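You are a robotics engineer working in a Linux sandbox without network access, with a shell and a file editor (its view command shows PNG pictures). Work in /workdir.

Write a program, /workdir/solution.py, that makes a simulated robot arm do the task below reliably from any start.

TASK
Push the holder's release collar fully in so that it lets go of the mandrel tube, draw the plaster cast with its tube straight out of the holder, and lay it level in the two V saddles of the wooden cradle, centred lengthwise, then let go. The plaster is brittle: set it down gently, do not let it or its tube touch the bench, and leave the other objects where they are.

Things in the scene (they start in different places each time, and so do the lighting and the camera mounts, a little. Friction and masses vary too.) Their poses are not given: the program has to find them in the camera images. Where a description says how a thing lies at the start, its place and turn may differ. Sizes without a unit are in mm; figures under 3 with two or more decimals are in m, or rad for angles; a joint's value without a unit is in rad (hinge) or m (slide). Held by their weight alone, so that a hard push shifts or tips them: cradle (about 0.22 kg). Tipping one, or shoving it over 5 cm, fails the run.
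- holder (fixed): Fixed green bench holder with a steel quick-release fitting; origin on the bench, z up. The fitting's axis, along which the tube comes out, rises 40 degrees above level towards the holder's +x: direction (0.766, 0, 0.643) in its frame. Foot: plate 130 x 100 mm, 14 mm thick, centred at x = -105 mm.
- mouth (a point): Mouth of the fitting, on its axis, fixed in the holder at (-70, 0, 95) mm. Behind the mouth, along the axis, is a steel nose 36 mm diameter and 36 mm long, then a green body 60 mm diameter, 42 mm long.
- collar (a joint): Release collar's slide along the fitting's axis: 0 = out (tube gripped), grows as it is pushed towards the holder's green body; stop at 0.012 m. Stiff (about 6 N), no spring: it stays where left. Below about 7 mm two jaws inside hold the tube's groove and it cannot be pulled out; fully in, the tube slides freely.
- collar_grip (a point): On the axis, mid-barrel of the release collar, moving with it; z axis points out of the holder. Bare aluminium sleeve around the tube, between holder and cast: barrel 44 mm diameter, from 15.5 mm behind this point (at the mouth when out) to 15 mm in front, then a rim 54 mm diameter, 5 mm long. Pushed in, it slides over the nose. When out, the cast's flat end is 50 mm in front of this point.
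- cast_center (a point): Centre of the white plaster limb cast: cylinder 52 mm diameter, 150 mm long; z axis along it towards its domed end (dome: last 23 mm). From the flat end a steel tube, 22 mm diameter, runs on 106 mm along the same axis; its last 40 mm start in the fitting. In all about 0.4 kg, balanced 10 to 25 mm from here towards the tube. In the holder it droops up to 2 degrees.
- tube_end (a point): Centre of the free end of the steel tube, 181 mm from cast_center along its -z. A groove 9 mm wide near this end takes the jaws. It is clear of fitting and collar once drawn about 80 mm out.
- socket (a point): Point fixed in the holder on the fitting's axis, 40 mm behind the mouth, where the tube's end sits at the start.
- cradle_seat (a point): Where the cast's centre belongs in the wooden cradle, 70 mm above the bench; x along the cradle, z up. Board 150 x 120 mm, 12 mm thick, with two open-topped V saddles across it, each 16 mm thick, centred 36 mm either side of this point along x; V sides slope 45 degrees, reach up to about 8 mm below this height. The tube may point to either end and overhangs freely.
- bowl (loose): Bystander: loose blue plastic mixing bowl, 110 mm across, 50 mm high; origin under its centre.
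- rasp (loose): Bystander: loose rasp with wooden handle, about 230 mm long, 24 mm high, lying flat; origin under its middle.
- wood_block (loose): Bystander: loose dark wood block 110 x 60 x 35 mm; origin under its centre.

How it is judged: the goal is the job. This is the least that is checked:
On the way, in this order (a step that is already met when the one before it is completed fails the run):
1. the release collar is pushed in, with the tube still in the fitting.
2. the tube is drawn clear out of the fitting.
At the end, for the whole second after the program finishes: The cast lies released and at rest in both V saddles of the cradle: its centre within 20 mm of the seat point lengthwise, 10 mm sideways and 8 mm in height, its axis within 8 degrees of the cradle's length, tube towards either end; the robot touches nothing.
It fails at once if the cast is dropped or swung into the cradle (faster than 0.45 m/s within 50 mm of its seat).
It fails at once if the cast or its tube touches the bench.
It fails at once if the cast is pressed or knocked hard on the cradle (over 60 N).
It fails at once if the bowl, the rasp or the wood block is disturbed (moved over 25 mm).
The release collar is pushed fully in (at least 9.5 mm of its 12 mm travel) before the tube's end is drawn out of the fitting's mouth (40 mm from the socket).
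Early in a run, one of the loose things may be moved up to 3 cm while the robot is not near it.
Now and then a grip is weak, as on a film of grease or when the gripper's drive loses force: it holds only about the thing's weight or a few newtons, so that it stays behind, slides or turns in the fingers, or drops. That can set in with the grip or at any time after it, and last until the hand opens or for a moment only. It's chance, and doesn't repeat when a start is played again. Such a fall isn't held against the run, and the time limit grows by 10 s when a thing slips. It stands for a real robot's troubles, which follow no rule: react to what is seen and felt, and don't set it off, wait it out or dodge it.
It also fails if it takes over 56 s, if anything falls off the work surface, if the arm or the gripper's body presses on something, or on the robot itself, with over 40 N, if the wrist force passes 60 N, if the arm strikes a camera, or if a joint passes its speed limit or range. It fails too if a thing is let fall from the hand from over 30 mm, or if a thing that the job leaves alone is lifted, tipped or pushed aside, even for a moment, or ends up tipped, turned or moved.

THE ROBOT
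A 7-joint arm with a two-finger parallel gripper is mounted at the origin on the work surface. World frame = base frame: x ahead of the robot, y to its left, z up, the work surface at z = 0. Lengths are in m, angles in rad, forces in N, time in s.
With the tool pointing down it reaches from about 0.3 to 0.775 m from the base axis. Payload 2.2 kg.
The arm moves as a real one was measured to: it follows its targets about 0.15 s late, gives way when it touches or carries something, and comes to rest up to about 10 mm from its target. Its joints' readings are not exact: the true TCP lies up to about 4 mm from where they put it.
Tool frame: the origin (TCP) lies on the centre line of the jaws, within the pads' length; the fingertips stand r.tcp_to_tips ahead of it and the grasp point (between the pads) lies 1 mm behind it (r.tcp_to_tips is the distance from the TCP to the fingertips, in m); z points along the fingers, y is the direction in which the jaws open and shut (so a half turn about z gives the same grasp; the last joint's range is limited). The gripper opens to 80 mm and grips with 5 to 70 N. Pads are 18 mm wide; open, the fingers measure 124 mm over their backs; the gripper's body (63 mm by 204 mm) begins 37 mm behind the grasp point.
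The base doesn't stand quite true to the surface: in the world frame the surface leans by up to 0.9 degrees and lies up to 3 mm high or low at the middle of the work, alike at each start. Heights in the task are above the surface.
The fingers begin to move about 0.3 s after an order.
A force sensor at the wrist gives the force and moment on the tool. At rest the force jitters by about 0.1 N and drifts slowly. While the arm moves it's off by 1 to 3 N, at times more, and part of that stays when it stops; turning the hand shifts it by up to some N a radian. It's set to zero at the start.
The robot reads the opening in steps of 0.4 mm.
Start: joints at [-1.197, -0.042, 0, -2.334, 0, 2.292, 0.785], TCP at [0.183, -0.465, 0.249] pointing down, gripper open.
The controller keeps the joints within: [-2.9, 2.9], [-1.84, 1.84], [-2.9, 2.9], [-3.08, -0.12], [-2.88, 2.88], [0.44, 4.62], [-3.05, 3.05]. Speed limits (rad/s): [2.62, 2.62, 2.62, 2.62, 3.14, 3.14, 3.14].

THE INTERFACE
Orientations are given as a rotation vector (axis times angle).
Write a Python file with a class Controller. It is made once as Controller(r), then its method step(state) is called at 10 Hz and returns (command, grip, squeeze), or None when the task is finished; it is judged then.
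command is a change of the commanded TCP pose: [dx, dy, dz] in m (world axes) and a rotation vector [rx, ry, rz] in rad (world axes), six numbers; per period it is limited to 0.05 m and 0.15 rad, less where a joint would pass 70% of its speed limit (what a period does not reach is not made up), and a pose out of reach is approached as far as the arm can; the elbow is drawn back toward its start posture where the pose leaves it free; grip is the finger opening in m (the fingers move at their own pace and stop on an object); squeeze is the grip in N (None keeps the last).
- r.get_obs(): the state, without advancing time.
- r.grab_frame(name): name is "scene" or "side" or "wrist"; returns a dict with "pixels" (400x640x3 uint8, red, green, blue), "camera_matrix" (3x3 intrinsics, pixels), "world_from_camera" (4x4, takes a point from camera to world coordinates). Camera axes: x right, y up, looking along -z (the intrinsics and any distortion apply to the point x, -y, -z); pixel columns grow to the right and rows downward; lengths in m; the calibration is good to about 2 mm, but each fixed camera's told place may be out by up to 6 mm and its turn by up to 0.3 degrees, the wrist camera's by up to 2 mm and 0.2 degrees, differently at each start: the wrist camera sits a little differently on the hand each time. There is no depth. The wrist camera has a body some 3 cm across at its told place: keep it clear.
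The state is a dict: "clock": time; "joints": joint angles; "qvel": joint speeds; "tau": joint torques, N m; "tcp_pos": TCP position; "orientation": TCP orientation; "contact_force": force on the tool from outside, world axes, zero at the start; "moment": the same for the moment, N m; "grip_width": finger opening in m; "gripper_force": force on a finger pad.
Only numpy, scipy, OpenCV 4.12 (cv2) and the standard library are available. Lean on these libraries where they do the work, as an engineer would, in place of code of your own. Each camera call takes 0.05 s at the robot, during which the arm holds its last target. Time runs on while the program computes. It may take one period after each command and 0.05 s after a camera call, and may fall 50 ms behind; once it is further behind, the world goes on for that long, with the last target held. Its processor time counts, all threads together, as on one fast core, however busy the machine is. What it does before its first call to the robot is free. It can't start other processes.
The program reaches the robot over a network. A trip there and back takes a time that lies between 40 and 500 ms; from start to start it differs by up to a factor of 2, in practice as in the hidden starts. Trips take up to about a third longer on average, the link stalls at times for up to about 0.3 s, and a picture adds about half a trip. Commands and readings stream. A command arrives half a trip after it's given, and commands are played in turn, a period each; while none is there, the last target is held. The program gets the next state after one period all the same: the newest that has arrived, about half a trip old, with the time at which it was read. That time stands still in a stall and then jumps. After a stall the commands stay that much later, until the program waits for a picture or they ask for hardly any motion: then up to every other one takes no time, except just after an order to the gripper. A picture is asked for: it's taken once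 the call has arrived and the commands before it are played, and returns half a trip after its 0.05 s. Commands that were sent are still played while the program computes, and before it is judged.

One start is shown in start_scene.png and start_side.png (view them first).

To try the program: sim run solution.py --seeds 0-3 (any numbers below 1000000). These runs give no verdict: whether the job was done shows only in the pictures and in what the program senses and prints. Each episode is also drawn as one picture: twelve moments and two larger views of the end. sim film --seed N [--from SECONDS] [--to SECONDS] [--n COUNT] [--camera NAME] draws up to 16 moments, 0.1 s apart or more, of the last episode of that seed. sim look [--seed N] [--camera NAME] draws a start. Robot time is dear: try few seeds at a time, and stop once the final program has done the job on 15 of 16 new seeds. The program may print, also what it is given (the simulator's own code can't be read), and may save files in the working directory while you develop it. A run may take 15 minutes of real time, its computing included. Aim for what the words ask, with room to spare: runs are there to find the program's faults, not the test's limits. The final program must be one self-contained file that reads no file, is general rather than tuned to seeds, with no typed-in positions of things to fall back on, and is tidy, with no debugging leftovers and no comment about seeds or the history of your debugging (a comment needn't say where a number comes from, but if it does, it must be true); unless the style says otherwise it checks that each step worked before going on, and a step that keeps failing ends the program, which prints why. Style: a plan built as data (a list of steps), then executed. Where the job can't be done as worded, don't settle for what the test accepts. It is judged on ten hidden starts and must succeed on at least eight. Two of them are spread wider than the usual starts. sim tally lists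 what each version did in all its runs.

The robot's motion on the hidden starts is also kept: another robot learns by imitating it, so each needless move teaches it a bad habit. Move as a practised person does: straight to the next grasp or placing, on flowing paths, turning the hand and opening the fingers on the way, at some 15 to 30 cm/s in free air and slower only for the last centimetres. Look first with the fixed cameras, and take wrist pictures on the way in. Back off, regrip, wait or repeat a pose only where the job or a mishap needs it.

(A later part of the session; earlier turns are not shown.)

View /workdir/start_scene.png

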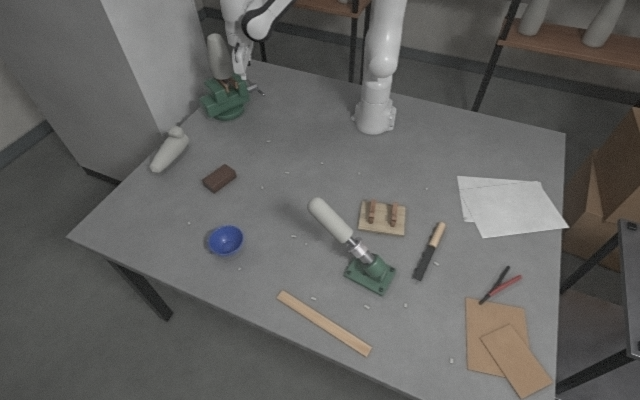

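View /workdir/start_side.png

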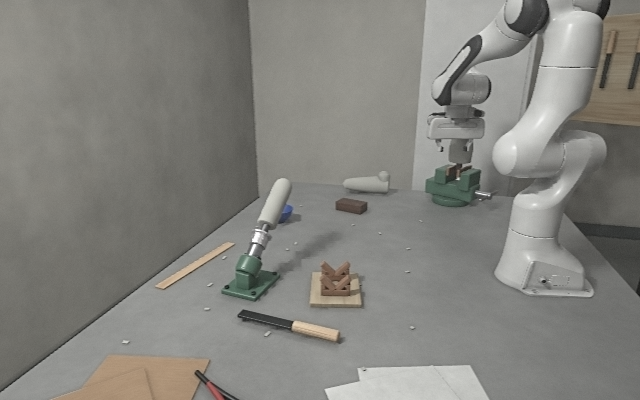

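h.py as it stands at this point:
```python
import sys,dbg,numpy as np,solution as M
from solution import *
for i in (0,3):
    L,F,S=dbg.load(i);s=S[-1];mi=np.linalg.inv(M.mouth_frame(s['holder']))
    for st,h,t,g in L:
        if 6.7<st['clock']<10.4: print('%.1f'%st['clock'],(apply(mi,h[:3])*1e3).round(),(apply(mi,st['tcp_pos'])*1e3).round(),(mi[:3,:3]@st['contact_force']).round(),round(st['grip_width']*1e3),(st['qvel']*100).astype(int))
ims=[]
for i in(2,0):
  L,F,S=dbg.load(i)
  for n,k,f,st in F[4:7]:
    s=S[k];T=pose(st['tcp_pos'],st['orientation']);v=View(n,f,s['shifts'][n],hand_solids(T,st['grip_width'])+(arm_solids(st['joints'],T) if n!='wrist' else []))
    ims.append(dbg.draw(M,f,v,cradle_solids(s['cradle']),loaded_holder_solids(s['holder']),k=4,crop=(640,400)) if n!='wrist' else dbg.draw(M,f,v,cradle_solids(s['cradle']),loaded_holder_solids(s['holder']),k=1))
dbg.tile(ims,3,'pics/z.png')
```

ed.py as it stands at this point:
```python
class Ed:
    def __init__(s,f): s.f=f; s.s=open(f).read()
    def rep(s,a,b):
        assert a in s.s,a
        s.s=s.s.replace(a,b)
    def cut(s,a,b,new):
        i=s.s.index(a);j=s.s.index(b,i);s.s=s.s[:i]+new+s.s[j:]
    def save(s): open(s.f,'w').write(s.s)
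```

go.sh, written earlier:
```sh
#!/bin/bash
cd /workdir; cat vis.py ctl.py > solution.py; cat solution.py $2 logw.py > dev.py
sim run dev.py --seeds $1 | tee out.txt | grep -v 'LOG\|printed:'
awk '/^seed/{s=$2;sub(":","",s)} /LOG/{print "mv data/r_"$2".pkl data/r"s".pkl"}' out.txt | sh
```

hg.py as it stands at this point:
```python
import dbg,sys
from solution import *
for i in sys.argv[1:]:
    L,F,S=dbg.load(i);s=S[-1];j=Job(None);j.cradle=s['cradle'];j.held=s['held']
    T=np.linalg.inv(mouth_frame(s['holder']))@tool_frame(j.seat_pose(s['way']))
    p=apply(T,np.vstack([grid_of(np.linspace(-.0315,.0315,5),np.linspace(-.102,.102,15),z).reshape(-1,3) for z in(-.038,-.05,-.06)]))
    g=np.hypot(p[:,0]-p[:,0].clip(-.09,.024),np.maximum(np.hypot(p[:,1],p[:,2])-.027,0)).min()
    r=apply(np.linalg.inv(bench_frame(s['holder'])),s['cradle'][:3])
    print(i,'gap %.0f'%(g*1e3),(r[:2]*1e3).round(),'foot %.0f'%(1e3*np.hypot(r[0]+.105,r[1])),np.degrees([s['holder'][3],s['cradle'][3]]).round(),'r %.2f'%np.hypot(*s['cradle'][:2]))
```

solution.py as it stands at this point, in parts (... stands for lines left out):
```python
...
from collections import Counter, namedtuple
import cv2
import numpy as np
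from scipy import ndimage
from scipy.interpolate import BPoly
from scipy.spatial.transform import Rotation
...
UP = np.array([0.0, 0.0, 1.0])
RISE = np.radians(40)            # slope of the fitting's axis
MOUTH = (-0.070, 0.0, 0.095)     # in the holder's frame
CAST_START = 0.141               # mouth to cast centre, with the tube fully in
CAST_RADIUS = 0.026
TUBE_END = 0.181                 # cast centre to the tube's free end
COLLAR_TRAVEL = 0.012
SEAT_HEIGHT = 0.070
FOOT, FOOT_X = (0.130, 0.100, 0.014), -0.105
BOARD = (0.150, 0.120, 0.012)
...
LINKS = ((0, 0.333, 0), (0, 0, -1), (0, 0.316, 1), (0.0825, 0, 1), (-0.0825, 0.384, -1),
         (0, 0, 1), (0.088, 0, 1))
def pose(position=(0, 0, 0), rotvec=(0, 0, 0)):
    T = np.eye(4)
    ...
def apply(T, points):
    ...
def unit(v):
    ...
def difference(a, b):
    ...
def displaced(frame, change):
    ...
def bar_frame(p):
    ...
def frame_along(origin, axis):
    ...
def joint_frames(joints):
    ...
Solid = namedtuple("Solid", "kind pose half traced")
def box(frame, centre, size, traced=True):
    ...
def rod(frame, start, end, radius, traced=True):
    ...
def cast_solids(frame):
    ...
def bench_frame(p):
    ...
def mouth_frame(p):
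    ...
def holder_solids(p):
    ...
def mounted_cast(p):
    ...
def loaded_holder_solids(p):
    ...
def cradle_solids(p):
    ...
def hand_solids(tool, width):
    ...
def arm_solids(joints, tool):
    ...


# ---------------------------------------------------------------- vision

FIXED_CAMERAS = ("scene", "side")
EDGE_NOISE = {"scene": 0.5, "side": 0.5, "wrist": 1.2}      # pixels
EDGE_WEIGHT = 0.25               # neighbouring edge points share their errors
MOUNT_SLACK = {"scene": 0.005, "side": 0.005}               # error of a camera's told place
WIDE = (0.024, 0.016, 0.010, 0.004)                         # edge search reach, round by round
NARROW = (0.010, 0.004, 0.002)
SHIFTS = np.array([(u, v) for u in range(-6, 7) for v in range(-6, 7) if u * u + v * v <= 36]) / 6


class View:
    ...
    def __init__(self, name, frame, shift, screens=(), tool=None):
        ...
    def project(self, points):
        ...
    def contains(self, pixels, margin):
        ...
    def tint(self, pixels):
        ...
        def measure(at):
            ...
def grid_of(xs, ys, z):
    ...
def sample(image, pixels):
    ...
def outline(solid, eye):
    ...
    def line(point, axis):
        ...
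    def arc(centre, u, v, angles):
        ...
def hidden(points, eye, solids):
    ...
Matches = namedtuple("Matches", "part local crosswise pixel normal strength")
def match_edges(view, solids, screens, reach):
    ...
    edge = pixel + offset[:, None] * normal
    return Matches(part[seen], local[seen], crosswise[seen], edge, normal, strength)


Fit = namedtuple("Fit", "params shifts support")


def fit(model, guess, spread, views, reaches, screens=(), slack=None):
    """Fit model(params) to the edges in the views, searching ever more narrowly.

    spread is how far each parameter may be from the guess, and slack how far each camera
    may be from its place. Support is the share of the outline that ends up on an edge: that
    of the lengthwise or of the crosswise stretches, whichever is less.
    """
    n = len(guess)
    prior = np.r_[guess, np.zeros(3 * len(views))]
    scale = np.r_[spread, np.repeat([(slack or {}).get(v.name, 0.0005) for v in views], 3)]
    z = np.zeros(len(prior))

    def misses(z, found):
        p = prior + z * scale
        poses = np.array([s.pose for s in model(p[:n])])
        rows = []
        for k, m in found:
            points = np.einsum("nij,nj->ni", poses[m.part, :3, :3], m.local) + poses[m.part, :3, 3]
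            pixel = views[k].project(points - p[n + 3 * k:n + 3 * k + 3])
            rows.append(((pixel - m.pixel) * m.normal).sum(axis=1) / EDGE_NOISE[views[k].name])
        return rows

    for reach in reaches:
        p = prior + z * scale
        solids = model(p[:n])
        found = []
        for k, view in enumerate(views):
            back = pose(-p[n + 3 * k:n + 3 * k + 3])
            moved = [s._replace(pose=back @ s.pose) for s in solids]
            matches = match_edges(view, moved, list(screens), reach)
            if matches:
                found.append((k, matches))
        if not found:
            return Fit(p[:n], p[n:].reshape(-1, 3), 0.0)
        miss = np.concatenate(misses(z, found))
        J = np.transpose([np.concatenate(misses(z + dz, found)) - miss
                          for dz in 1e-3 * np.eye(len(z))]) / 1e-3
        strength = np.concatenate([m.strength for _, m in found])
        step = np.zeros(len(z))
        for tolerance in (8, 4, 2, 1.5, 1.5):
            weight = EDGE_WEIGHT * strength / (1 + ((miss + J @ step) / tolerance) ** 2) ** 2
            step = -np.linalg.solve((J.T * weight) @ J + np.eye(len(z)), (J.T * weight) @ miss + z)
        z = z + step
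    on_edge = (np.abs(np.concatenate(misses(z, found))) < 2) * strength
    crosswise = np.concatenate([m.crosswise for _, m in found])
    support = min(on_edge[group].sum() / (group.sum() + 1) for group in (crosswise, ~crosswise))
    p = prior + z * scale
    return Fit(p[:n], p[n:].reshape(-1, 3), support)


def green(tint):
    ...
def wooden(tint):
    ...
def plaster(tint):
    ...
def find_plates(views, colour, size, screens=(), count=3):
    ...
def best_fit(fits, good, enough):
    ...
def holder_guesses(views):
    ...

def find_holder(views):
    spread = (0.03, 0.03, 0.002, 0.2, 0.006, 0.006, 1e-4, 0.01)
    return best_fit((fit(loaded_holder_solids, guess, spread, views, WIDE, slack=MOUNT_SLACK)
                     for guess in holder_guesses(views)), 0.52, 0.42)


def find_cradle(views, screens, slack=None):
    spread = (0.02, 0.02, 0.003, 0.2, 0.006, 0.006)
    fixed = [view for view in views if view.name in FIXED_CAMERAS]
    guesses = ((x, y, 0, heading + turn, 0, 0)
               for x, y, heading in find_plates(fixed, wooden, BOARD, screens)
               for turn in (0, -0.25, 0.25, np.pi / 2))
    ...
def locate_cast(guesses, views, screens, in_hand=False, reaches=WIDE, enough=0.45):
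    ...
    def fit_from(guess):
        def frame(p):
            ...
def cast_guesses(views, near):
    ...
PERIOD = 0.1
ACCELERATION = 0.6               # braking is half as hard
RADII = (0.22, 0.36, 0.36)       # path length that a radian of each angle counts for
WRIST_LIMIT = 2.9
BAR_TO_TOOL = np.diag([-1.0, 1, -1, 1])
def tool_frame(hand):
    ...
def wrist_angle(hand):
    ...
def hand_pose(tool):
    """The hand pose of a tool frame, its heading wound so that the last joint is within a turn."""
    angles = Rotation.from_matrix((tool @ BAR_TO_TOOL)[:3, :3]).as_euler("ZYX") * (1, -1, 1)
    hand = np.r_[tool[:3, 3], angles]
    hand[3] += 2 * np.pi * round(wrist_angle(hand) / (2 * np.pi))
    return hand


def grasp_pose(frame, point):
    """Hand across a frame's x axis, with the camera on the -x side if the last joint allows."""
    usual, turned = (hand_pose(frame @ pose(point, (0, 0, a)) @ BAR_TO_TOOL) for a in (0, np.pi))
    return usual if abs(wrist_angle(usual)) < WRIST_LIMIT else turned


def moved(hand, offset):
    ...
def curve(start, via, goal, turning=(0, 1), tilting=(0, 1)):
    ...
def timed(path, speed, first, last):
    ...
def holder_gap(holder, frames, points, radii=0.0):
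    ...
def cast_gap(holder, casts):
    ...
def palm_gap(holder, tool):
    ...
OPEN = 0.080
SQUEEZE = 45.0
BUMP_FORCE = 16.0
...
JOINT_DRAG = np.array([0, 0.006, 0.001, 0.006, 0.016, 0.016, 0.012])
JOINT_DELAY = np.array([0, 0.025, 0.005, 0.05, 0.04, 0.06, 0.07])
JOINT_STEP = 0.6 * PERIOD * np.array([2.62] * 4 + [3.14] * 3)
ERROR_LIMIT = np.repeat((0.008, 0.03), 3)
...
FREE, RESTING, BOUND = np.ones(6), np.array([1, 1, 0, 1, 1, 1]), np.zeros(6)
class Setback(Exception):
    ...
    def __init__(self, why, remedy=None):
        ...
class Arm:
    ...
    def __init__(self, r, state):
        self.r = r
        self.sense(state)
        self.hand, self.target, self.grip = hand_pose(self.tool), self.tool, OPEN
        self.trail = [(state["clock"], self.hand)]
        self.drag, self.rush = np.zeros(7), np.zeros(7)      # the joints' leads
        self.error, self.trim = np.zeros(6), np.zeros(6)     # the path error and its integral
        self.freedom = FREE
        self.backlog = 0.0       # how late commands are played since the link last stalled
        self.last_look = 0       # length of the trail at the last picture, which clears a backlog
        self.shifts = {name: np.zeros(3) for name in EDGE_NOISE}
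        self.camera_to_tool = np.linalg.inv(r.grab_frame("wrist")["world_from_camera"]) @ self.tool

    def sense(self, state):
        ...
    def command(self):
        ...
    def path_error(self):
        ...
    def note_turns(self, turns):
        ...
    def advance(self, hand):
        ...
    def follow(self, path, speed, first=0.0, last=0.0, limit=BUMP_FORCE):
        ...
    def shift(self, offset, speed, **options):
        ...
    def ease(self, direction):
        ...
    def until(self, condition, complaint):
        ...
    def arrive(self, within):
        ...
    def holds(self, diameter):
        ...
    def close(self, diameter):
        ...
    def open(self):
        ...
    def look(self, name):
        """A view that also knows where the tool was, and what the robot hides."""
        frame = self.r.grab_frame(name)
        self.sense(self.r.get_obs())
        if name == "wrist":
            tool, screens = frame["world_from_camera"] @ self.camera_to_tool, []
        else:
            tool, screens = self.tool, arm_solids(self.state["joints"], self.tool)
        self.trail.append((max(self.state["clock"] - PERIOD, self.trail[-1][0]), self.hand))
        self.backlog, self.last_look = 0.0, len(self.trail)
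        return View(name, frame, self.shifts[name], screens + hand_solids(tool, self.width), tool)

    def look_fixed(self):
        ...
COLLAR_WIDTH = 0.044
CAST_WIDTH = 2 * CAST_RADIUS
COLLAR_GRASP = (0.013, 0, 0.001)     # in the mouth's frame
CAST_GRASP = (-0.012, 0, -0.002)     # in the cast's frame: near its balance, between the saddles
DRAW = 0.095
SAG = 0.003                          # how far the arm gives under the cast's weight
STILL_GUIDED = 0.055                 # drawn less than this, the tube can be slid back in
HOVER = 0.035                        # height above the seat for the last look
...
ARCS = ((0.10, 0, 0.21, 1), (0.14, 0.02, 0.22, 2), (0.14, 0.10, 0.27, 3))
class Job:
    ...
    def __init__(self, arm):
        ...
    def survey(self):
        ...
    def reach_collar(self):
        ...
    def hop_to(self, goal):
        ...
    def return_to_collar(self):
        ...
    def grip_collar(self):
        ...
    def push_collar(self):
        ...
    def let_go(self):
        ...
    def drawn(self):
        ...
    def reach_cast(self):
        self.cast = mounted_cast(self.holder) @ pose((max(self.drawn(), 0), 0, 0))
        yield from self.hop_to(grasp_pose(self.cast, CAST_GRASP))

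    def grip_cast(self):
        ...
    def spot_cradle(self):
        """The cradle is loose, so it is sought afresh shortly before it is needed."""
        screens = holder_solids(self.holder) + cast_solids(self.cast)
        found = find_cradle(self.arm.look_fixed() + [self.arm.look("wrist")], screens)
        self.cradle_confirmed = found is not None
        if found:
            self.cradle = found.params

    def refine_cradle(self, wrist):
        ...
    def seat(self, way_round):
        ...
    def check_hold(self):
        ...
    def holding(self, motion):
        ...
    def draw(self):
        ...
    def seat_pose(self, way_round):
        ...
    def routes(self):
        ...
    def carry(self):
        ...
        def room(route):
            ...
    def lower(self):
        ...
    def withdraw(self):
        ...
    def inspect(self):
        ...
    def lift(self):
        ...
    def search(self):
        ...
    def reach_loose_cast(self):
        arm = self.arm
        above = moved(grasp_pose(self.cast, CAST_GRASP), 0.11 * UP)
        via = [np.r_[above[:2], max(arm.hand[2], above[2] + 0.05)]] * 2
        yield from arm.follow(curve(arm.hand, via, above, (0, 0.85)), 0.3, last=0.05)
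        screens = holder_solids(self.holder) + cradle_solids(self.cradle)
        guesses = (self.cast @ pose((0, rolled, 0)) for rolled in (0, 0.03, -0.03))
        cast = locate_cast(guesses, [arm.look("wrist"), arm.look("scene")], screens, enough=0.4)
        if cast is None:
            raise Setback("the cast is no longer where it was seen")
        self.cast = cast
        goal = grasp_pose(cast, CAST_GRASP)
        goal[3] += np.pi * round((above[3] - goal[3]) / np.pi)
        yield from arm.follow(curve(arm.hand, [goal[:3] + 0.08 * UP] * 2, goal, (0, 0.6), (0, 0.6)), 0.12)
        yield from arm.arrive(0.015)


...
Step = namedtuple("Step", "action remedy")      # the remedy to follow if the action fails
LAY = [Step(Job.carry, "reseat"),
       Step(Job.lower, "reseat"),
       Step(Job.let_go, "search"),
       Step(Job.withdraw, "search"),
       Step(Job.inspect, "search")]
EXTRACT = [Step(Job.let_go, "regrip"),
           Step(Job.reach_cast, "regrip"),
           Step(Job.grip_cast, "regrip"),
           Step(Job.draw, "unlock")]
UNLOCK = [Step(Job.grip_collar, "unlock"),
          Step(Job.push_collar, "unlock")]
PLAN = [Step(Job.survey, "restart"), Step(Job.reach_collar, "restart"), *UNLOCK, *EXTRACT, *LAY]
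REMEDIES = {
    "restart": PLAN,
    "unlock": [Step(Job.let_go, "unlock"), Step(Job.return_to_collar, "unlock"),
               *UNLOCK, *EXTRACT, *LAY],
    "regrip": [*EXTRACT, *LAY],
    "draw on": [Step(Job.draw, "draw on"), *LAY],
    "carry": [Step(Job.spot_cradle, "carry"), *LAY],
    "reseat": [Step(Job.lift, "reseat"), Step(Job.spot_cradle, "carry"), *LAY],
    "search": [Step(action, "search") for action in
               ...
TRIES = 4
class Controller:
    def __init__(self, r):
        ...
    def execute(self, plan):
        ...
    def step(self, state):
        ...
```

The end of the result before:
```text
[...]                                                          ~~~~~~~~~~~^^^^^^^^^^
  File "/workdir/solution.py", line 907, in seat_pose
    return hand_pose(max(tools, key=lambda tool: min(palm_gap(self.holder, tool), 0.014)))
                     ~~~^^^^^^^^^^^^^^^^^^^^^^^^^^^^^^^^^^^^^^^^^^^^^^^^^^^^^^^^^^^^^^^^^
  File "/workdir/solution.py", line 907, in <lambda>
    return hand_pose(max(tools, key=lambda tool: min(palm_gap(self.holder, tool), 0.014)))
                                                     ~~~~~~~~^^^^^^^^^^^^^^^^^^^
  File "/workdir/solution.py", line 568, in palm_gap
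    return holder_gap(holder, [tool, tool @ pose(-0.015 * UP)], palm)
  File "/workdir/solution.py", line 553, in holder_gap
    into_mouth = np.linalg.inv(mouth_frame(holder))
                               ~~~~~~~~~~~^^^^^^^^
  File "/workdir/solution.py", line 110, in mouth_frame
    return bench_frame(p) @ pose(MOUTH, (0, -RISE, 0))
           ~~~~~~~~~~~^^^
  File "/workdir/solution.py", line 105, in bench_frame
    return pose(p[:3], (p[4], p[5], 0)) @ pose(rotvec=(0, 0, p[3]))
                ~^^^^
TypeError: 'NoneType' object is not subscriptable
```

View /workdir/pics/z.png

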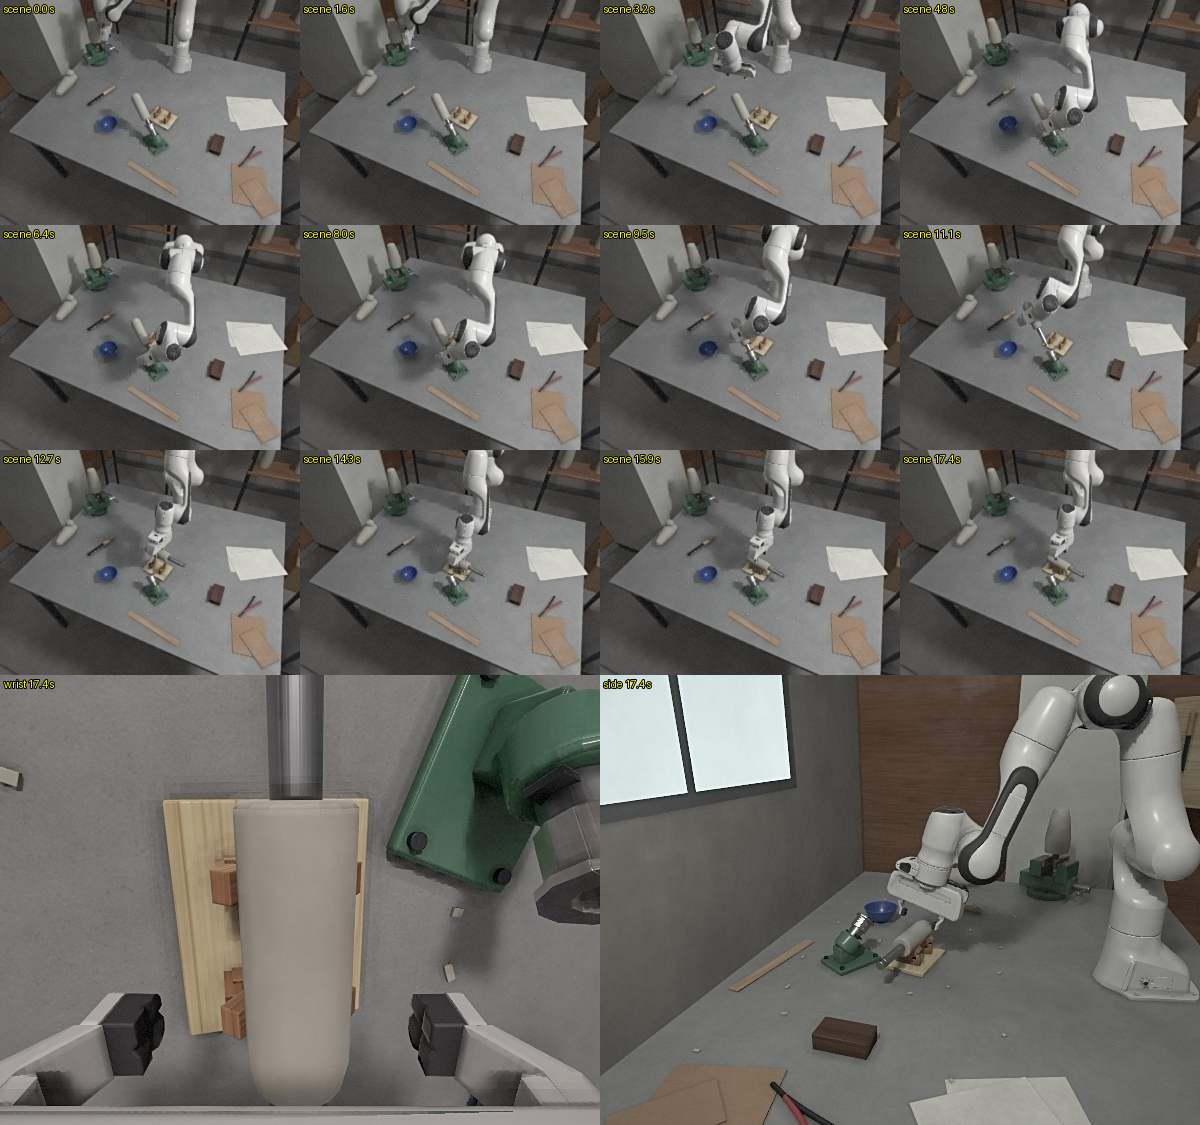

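```bash
cd /workdir; sed -i "s/j=Job(None);/j=Job(None);j.holder=s['holder'];/" hg.py; ./go.sh 25 f5.py; ./go.sh 26 f4.py; sed -i 's/s._k>=5/s._k>=1/' f3.py; ./go.sh 27-28 f3.py; ls -t pics | head -2
```

```text
seed 25: ran (20.09 s, 0.69 s of it while the program computed)
  peaks : {'wrist_N': 12.02, 'joint_speed': 0.31}
    inject 10.0417
    draw failed at 11.1 s: the grip on the cast is weak.
    The cast is in the cradle, [-0.5  0.4  2. ] mm off its seat and 1.2 degrees askew.
    H2:0.64 C2:0.72 H1:0.72 H3:0.65 C3:0.67 P1:0.86 C3:0.66 P1:0.81 P1:0.77 C1:0.94 P1:0.86 C1:0.81
1 run
seed 26: ran (19.26 s, 0.65 s of it while the program computed)
  peaks : {'wrist_N': 14.4, 'joint_speed': 0.31}
    inject 9.2833
    draw failed at 10.0 s: the grip on the cast is weak.
    The cast is in the cradle, [-0.1 -0.1  1.4] mm off its seat and 1.0 degrees askew.
    H2:0.65 C2:0.59 H1:0.63 H3:0.66 C3:0.59 P1:0.84 C3:0.56 P1:0.86 P1:0.87 C1:0.00 P1:0.86 C1:0.85
1 run
seed 27: ran (29.22 s, 1.83 s of it while the program computed)
  peaks : {'wrist_N': 12.33, 'joint_speed': 0.42}
    inject 11.4167
    carry failed at 12.4 s: the cast slipped out of the fingers.
    The cast is in the cradle, [-8.  -1.2  0.9] mm off its seat and 1.1 degrees askew.
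    H2:0.76 C2:0.67 H1:0.70 H3:0.73 C3:0.65 P1:0.86 P2:0.16 P2:0.70 P2:0.42 P2:0.39 P2:0.26 C3:0.63 P1:0.06 P3:0.55 P3:0.55 P3:0.20 P3:0.27 P3:0.56 P3:0.35 P3:0.24 P3:0.25 P3:0.31 P3:0.36 P3:0.26 P3:0.16 P3:0.19 P3:0.12 P3:0.36 P3:0.26 P3:0.22 P3:0.34 P3:0.17 P3:0.18 P1:0.10 P3:0.42 P3:0.30 P3:0.36 P3:0.25 P3:0.30 P3:0.39 P3:0.21 P3:0.24 P3:0.19 P3:0.27 P3:0.40 P3:0.23 P3:0.16 P3:0.18 P3:0.42 P3:0.21 P3:0.23 P3:0.24 P3:0.31 P3:0.21 C1:0.75 P1:0.21 P3:0.37 P3:0.37 C1:0.83
seed 28: ran (24.98 s, 1.72 s of it while the program computed)
  peaks : {'wrist_N': 15.29, 'joint_speed': 0.41}
    inject 11.3167
    carry failed at 12.3 s: the cast slipped out of the fingers.
    The cast is in the cradle, [0.1 0.2 0.1] mm off its seat and 0.9 degrees askew.
    H2:0.76 C2:0.78 H1:0.71 H3:0.75 C3:0.37 C3:0.39 C3:0.35 C3:0.27 C3:0.37 C3:0.23 C3:0.26 C3:0.18 C3:0.13 C3:0.21 C3:0.15 C3:0.16 P1:0.86 P2:0.19 P2:0.43 P2:0.66 P2:0.67 C3:0.44 C3:0.47 C3:0.46 C3:0.38 C3:0.14 C3:0.21 C3:0.15 C3:0.13 C3:0.31 C3:0.32 C3:0.34 C3:0.18 P1:0.81 P1:0.86 C1:0.75 P1:0.95 C1:0.68
2 run
film_49_28.png
film_49_27.png
```

View /workdir/pics/film_49_27.png

```bash
cd /workdir; cat > h.py <<'E'
import sys,dbg,numpy as np,solution as M
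from solution import *
np.set_printoptions(precision=3,suppress=True)
ims=[]
def show(i,idx):
  L,F,S=dbg.load(i);print([(j,x[0][:2],round(x[3]['clock'],1)) for j,x in enumerate(F)],S[-1]['shifts'])
  for j in idx:
    n,k,f,st=F[j];s=S[k];T=pose(st['tcp_pos'],st['orientation']);v=View(n,f,s['shifts'][n],hand_solids(T,st['grip_width'])+(arm_solids(st['joints'],T) if n!='wrist' else []))
    so=cradle_solids(s['cradle'])+cast_solids(s['cast']);print(j,s['cast'][:3,3],s['cast'][:3,0],s['cradle'])
    ims.append(dbg.draw(M,f,v,so,holder_solids(s['holder']),k=3,crop=(640,400)) if n!='wrist' else dbg.draw(M,f,v,so,holder_solids(s['holder']),k=1))
show(28,(4,5,6));show(27,(8,9,10,11,12,14,18,19,20))
dbg.tile(ims,3,'pics/z.png')
E
python3 h.py
```

View /workdir/pics/z.png

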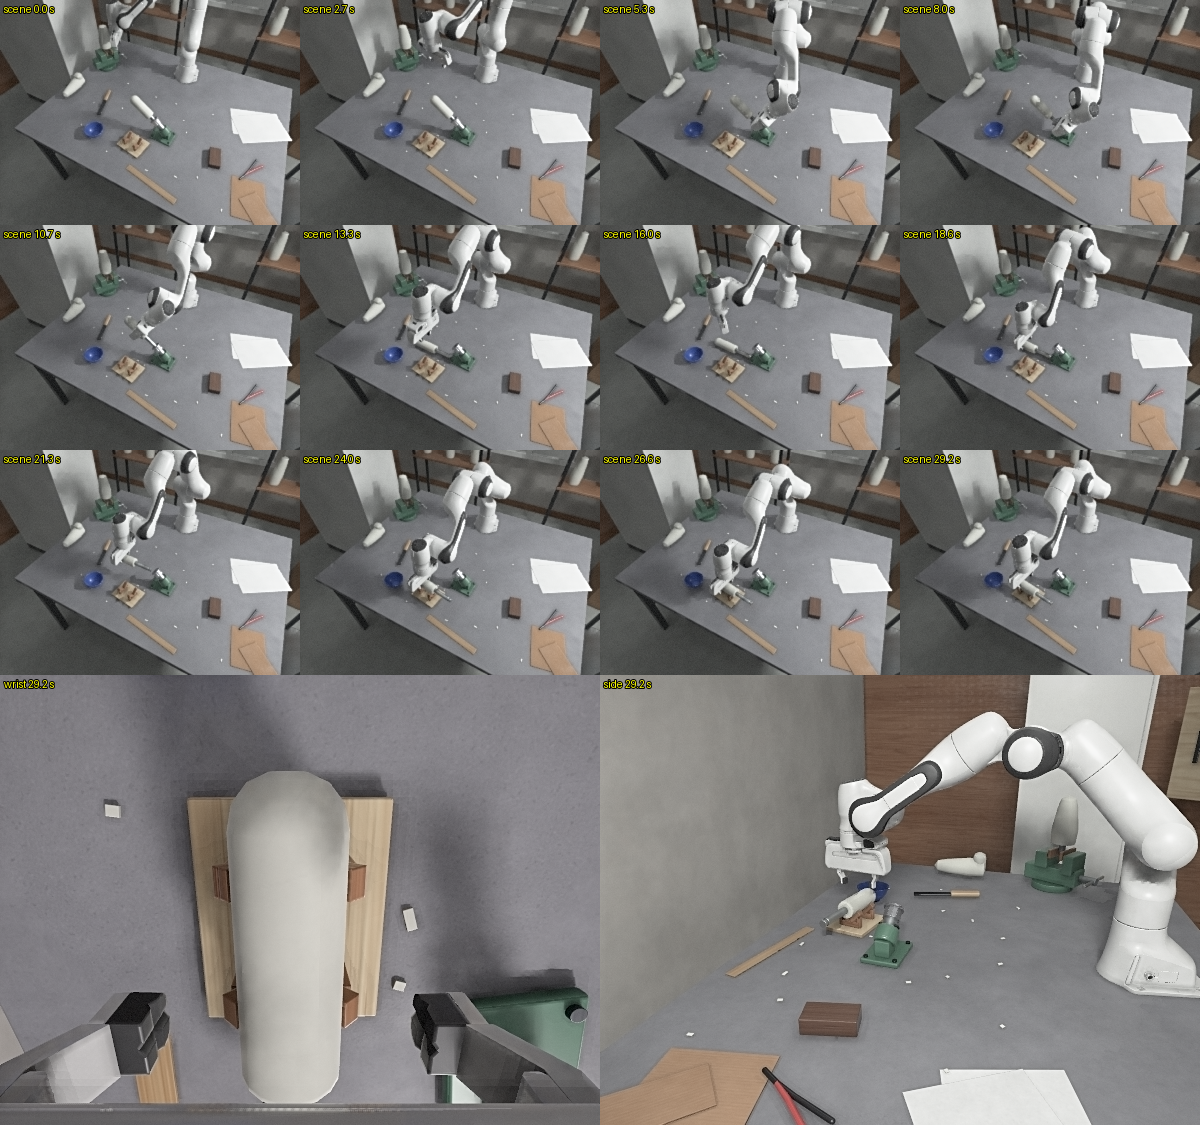

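```text
[(0, 'wr', 0.1), (1, 'sc', 0.3), (2, 'si', 0.6), (3, 'wr', 4.3), (4, 'sc', 8.8), (5, 'si', 9.0), (6, 'wr', 9.2), (7, 'wr', 11.2), (8, 'sc', 13.5), (9, 'si', 13.7), (10, 'wr', 15.2), (11, 'sc', 15.3), (12, 'sc', 16.9), (13, 'si', 17.1), (14, 'wr', 17.3), (15, 'wr', 19.2), (16, 'wr', 20.8), (17, 'wr', 23.6)] {'scene': array([ 0.004, -0.006,  0.007]), 'side': array([ 0.001, -0.002,  0.004]), 'wrist': array([0., 0., 0.])}
4 [ 0.607 -0.017  0.182] [-0.291 -0.728  0.62 ] [ 0.473 -0.033  0.006  1.788  0.     0.001]
5 [ 0.607 -0.017  0.182] [-0.291 -0.728  0.62 ] [ 0.473 -0.033  0.006  1.788  0.     0.001]
6 [ 0.607 -0.017  0.182] [-0.291 -0.728  0.62 ] [ 0.473 -0.033  0.006  1.788  0.     0.001]
[(0, 'wr', 0.2), (1, 'sc', 0.4), (2, 'si', 0.7), (3, 'wr', 4.7), (4, 'sc', 9.4), (5, 'si', 9.6), (6, 'wr', 9.8), (7, 'wr', 11.3), (8, 'sc', 13.7), (9, 'si', 13.8), (10, 'wr', 17.0), (11, 'sc', 17.2), (12, 'sc', 19.2), (13, 'si', 19.4), (14, 'wr', 19.6), (15, 'wr', 21.0), (16, 'sc', 21.3), (17, 'si', 21.5), (18, 'wr', 21.7), (19, 'wr', 23.4), (20, 'sc', 23.6), (21, 'si', 23.8), (22, 'wr', 24.0), (23, 'wr', 27.4), (24, 'sc', 27.6), (25, 'si', 27.8)] {'scene': array([ 0.001, -0.008,  0.006]), 'side': array([0.006, 0.001, 0.006]), 'wrist': array([0., 0., 0.])}
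8 [ 0.597 -0.157  0.029] [0.022 1.    0.018] [ 0.726 -0.069  0.001  1.425 -0.002  0.003]
9 [ 0.597 -0.157  0.029] [0.022 1.    0.018] [ 0.726 -0.069  0.001  1.425 -0.002  0.003]
10 [ 0.594 -0.154  0.027] [ 0.029  0.999 -0.031] [ 0.726 -0.069  0.001  1.425 -0.002  0.003]
11 [ 0.594 -0.154  0.027] [ 0.029  0.999 -0.031] [ 0.726 -0.069  0.001  1.425 -0.002  0.003]
12 [ 0.594 -0.154  0.027] [ 0.029  0.999 -0.031] [ 0.726 -0.071  0.001  1.397 -0.002  0.003]
14 [ 0.594 -0.154  0.027] [ 0.029  0.999 -0.031] [ 0.726 -0.071  0.001  1.397 -0.002  0.003]
18 [ 0.592 -0.153  0.132] [ 0.038  0.999 -0.005] [ 0.726 -0.071  0.001  1.397 -0.002  0.003]
19 [ 0.729 -0.071  0.104] [0.169 0.986 0.002] [ 0.724 -0.067  0.002  1.404 -0.002  0.003]
20 [ 0.729 -0.071  0.104] [0.169 0.986 0.002] [ 0.724 -0.067  0.002  1.404 -0.002  0.003]
```

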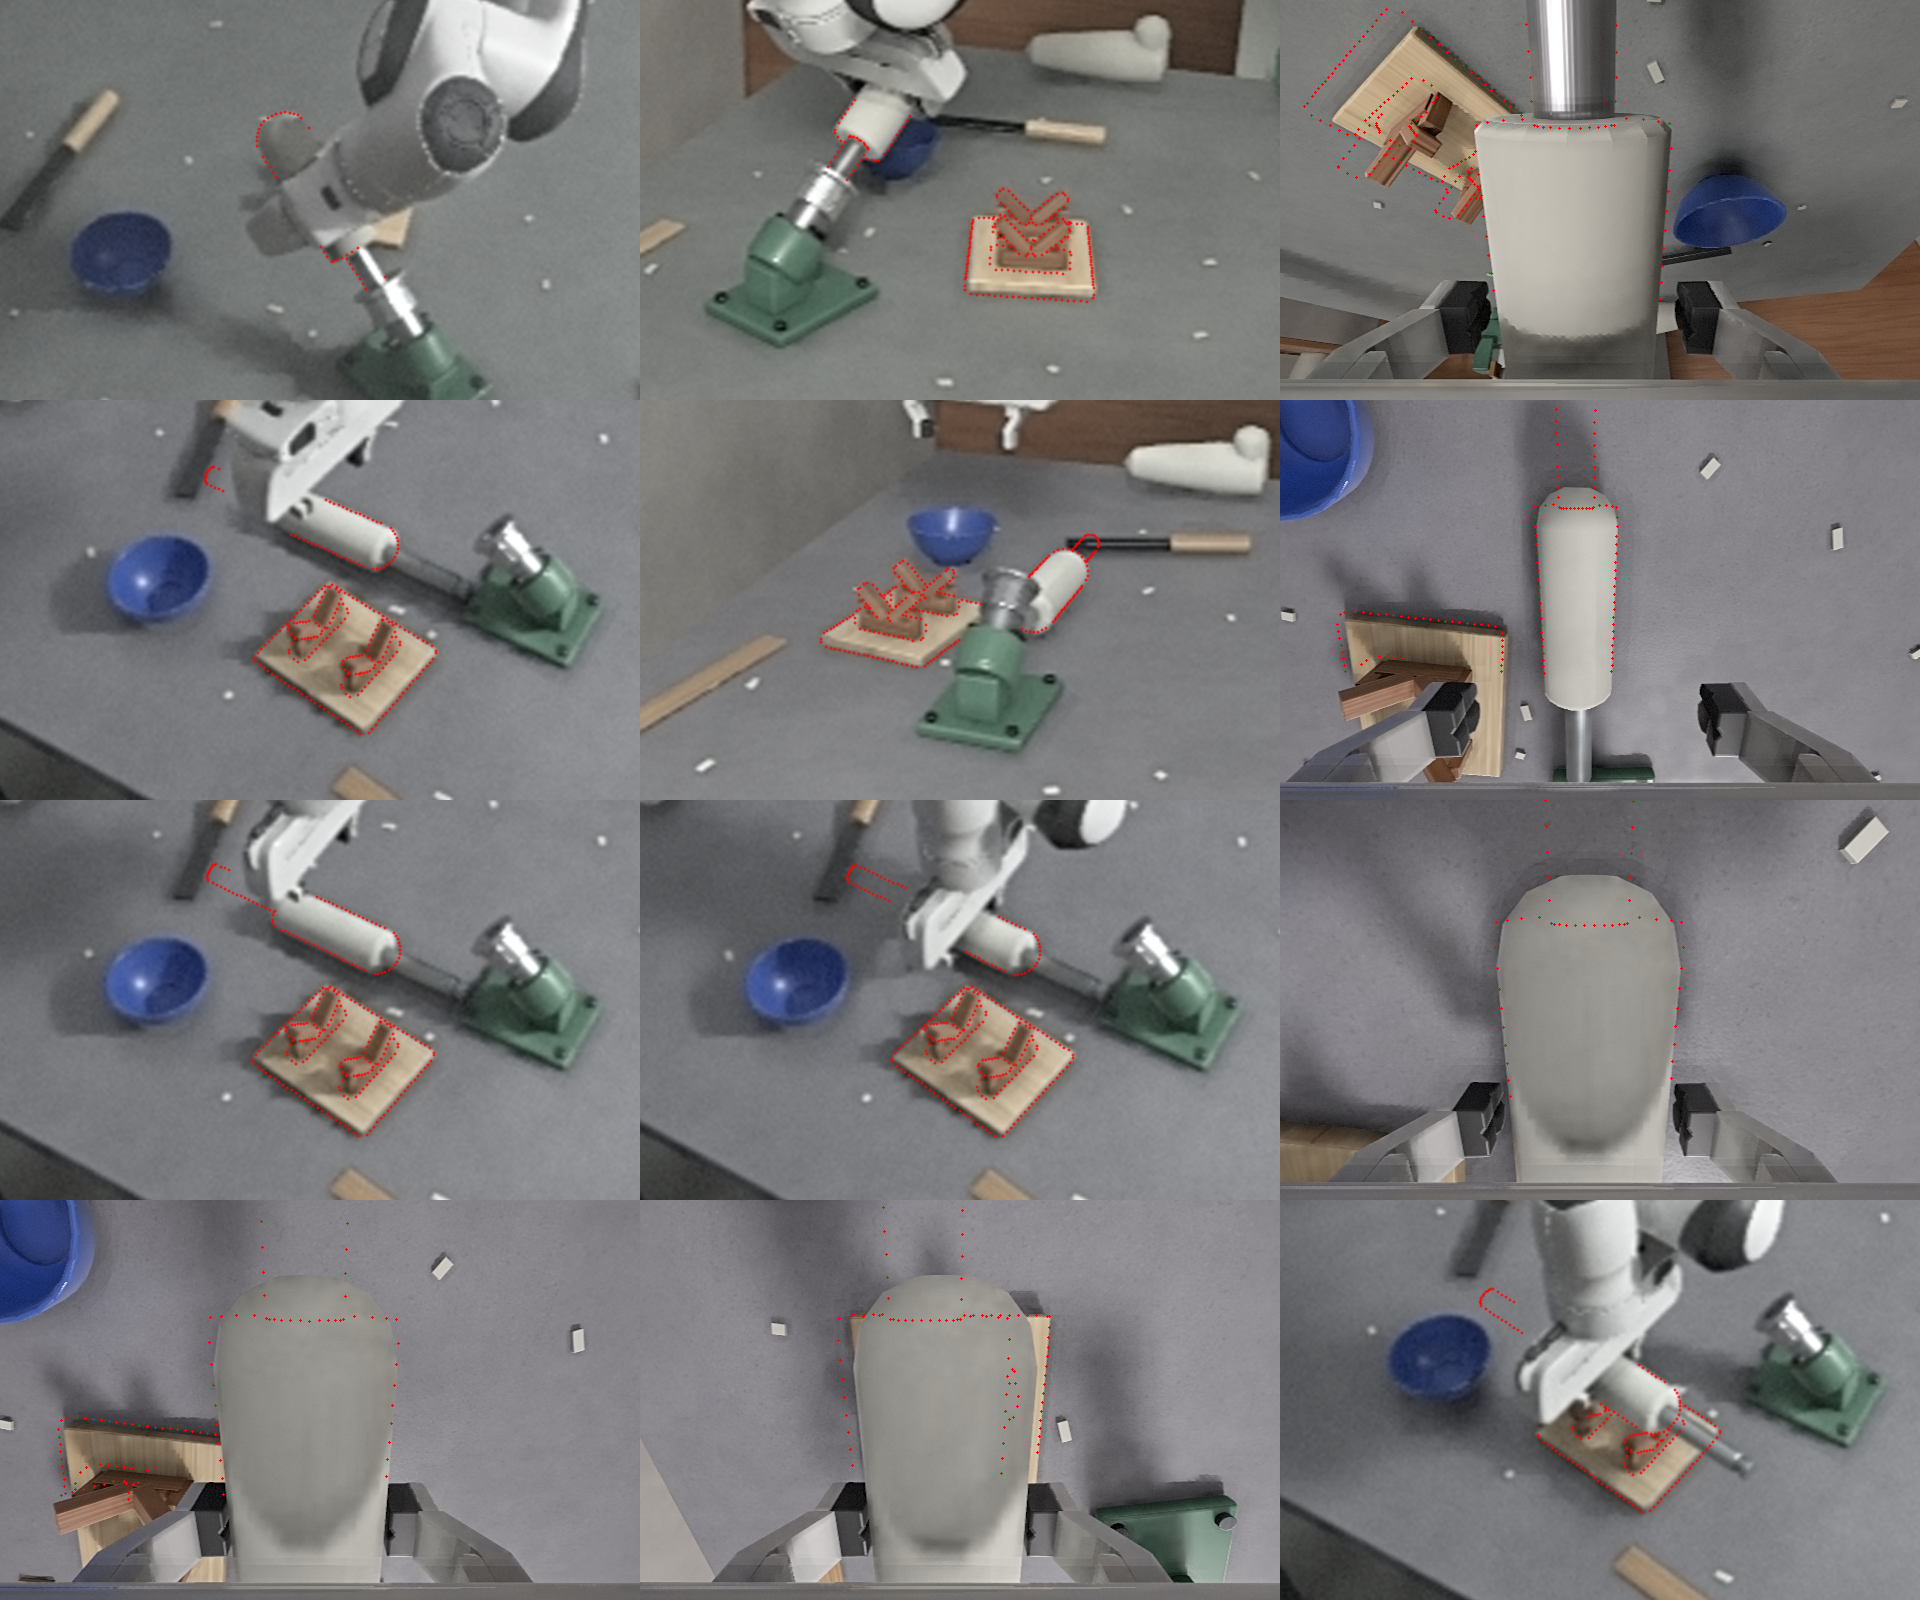

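```bash
cd /workdir; cat > ca.py <<'E'
import sys,dbg,time,numpy as np,solution as M
from solution import *
f3=lambda v:' '.join('%4.0f'%(x*1e3) for x in v)
def mk(x,s):
    n,k,f,st=x;T=pose(st['tcp_pos'],st['orientation']) if n!='wrist' else f['world_from_camera']@s['camera_to_tool']
    return View(n,f,s['shifts'][n],hand_solids(T,st['grip_width'])+(arm_solids(st['joints'],T) if n!='wrist' else []),T)
for i in sys.argv[1:]:
    L,F,S=dbg.load(i);s=S[-1];w=mk([x for x in F if x[0]=='wrist'][-1],s)
    tr=fit(cradle_solids,s['cradle'],(.01,.01,.004,.05,.003,.003),[w],WIDE,[x._replace(half=x.half+(.004,.001,.001)) for x in cast_solids(s['cast'])]).params
    H=loaded_holder_solids(s['holder']);t=time.process_time();c=find_cradle([mk(x,s) for x in F[4:7]],H);t=time.process_time()-t
    d=lambda p:np.r_[apply(np.linalg.inv(bench_frame(tr)),p[:3]),p[3]-tr[3]]
    w1=fit(cradle_solids,tr,(.01,.01,.003,.05,.003,.003),[mk(F[3],s)],WIDE,H)
    print(i,'err',f3(d(c.params)),'%.2f %.2fs'%(c.support,t),'| z',f3([s['holder'][2],c.params[2],tr[2]]),'| w1',f3(d(w1.params)),'%.2f'%w1.support)
E
python3 - <<'E'
from ed import Ed
e=Ed('vis.py')
e.rep("(8, 4, 2, 1.5, 1.5)","(40, 12, 5, 2.5, 1.5, 1.5)")
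e.cut("MOUNT_SLACK =","WIDE =",'''# How far a camera may be from its place: as told, and once it is aligned with the wrist camera.
MOUNT_SLACK = {"scene": 0.005, "side": 0.005, "wrist": 0.0003}
ALIGNED_SLACK = {"scene": 0.0015, "side": 0.0015, "wrist": 0.0003}
''')
e.rep("slack=None","slack=ALIGNED_SLACK");e.rep("(slack or {}).get(v.name, 0.0005)","slack[v.name]")
e.save()
e=Ed('ctl.py')
e.cut("def grasp_pose","def moved",'''def grasp_poses(frame, point):
    """Reachable poses across a frame's x axis; the one with the camera on the -x side is first."""
    hands = (hand_pose(frame @ pose(point, (0, 0, turn)) @ BAR_TO_TOOL) for turn in (0, np.pi))
    return [hand for hand in hands if abs(wrist_angle(hand)) < WRIST_LIMIT]


def grasp_pose(frame, point, near=None):
    """The first of them, or the one that takes the least turning from the pose near."""
    return min(grasp_poses(frame, point), key=lambda h: 0 if near is None else abs(h[3] - near[3]))


''')
e.cut("def grasp_poses","def moved",'''def grasp_pose(frame, point, near=None):
    """Hand across a frame's x axis: the way nearest a given pose, or else with the camera at -x."""
    hands = (hand_pose(frame @ pose(point, (0, 0, turn)) @ BAR_TO_TOOL) for turn in (0, np.pi))
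    hands = [hand for hand in hands if abs(wrist_angle(hand)) < WRIST_LIMIT]
    return hands[0] if near is None else min(hands, key=lambda hand: abs(hand[3] - near[3]))


''')
e.rep("grasp_pose(self.cast, CAST_GRASP))","grasp_pose(self.cast, CAST_GRASP, self.arm.hand))")
e.rep("grasp_pose(self.cast, CAST_GRASP), 0.11","grasp_pose(self.cast, CAST_GRASP, arm.hand), 0.11")
e.rep("        guesses = (self.cast @ pose((0, rolled, 0)) for rolled in (0, 0.03, -0.03))\n",'''        guesses = (frame_along(apply(self.cast, np.array([0, rolled, 0])), way * self.cast[:3, 0])
                   for rolled in (0, 0.03, -0.03) for way in (1, -1))
''')
e.rep('''        goal = grasp_pose(cast, CAST_GRASP)
        goal[3] += np.pi * round((above[3] - goal[3]) / np.pi)
        yield from arm.follow(curve(arm.hand, [goal[:3] + 0.08 * UP] * 2, goal, (0, 0.6), (0, 0.6)), 0.12)
        yield from arm.arrive(0.015)''','''        goal = grasp_pose(cast, CAST_GRASP, arm.hand)
        path = curve(arm.hand, [goal[:3] + 0.08 * UP] * 2, goal, (0, 0.6), (0, 0.6))
        yield from arm.follow(path, 0.12)
        yield from arm.arrive(0.006)''')
e.rep("self.cradle_confirmed = found is not None","self.cradle_confirmed = found is not None and found.support > 0.5")
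e.save()
E
cat vis.py ctl.py > solution.py; OPENBLAS_NUM_THREADS=1 python3 ca.py {0..11} {20..28}
```

```text
0 err    1    2    4    1 0.73 0.15s | z    3    3   -1 | w1   -0    5    2   -1 0.45
1 err    0   -1    1   15 0.73 0.14s | z    0    0   -0 | w1   -0   -2   -0    9 0.85
2 err   -5   -1    3   -3 0.55 0.14s | z    0    2   -1 | w1   -8   -1    1   -4 0.68
3 err    1   -0    2    2 0.72 0.15s | z    2    2    0 | w1   -1   -1   -0    2 0.74
4 err   -2    1    3   -7 0.67 0.15s | z   -1    1   -2 | w1   -6    3    0   -3 0.90
5 err    1    2    3   16 0.66 0.14s | z    1   -1   -3 | w1    0    0   -0    0 0.00
6 err    0    4    2    2 0.64 0.14s | z    2    2   -1 | w1    0    0   -0    0 0.00
7 err    2    1    1   -1 0.73 0.14s | z    1   -1   -2 | w1    2    1    0    6 0.86
8 err   -1    2    2   -3 0.66 0.14s | z    2    1   -1 | w1   -1    1    2   -3 0.60
9 err    2    1    0   -5 0.74 0.14s | z   -1    1    1 | w1   -3    0   -1   -5 0.92
10 err   -1    1    3    9 0.73 0.15s | z    1    2   -1 | w1   -5    4    1    4 0.64
11 err   -1    3    4   -2 0.75 0.14s | z    1    1   -3 | w1   -1    3    4   -6 0.88
20 err    1    1    1    1 0.76 0.15s | z    1    1    0 | w1    1    1    1    4 0.82
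21 err    0    2    3    7 0.61 0.14s | z    1    2   -1 | w1   -1    2    2   -2 0.86
22 err    4    2    2  -42 0.67 0.14s | z   -0    1   -1 | w1   10   13   -2  -39 0.84
23 err   -1    4    3  -38 0.58 0.14s | z    3    2   -1 | w1   -1    6    1   -9 0.00
24 err   -1   -1    1    1 0.62 0.14s | z   -1   -1   -2 | w1   -1   -1    0    6 0.88
25 err    0    2    2   -6 0.69 0.15s | z    2    3    1 | w1   -2    2    1    2 0.76
26 err   -0    2    3   -7 0.58 0.14s | z    1    2   -0 | w1  -17   22   -0   10 0.73
27 err   -3   -4    1    8 0.68 0.14s | z   -0   -0   -1 | w1   -3   -5   -0    6 0.86
28 err   -1   -9    3  257 0.79 0.19s | z   -0    1   -1 | w1   -5    4    0   52 0.55
```

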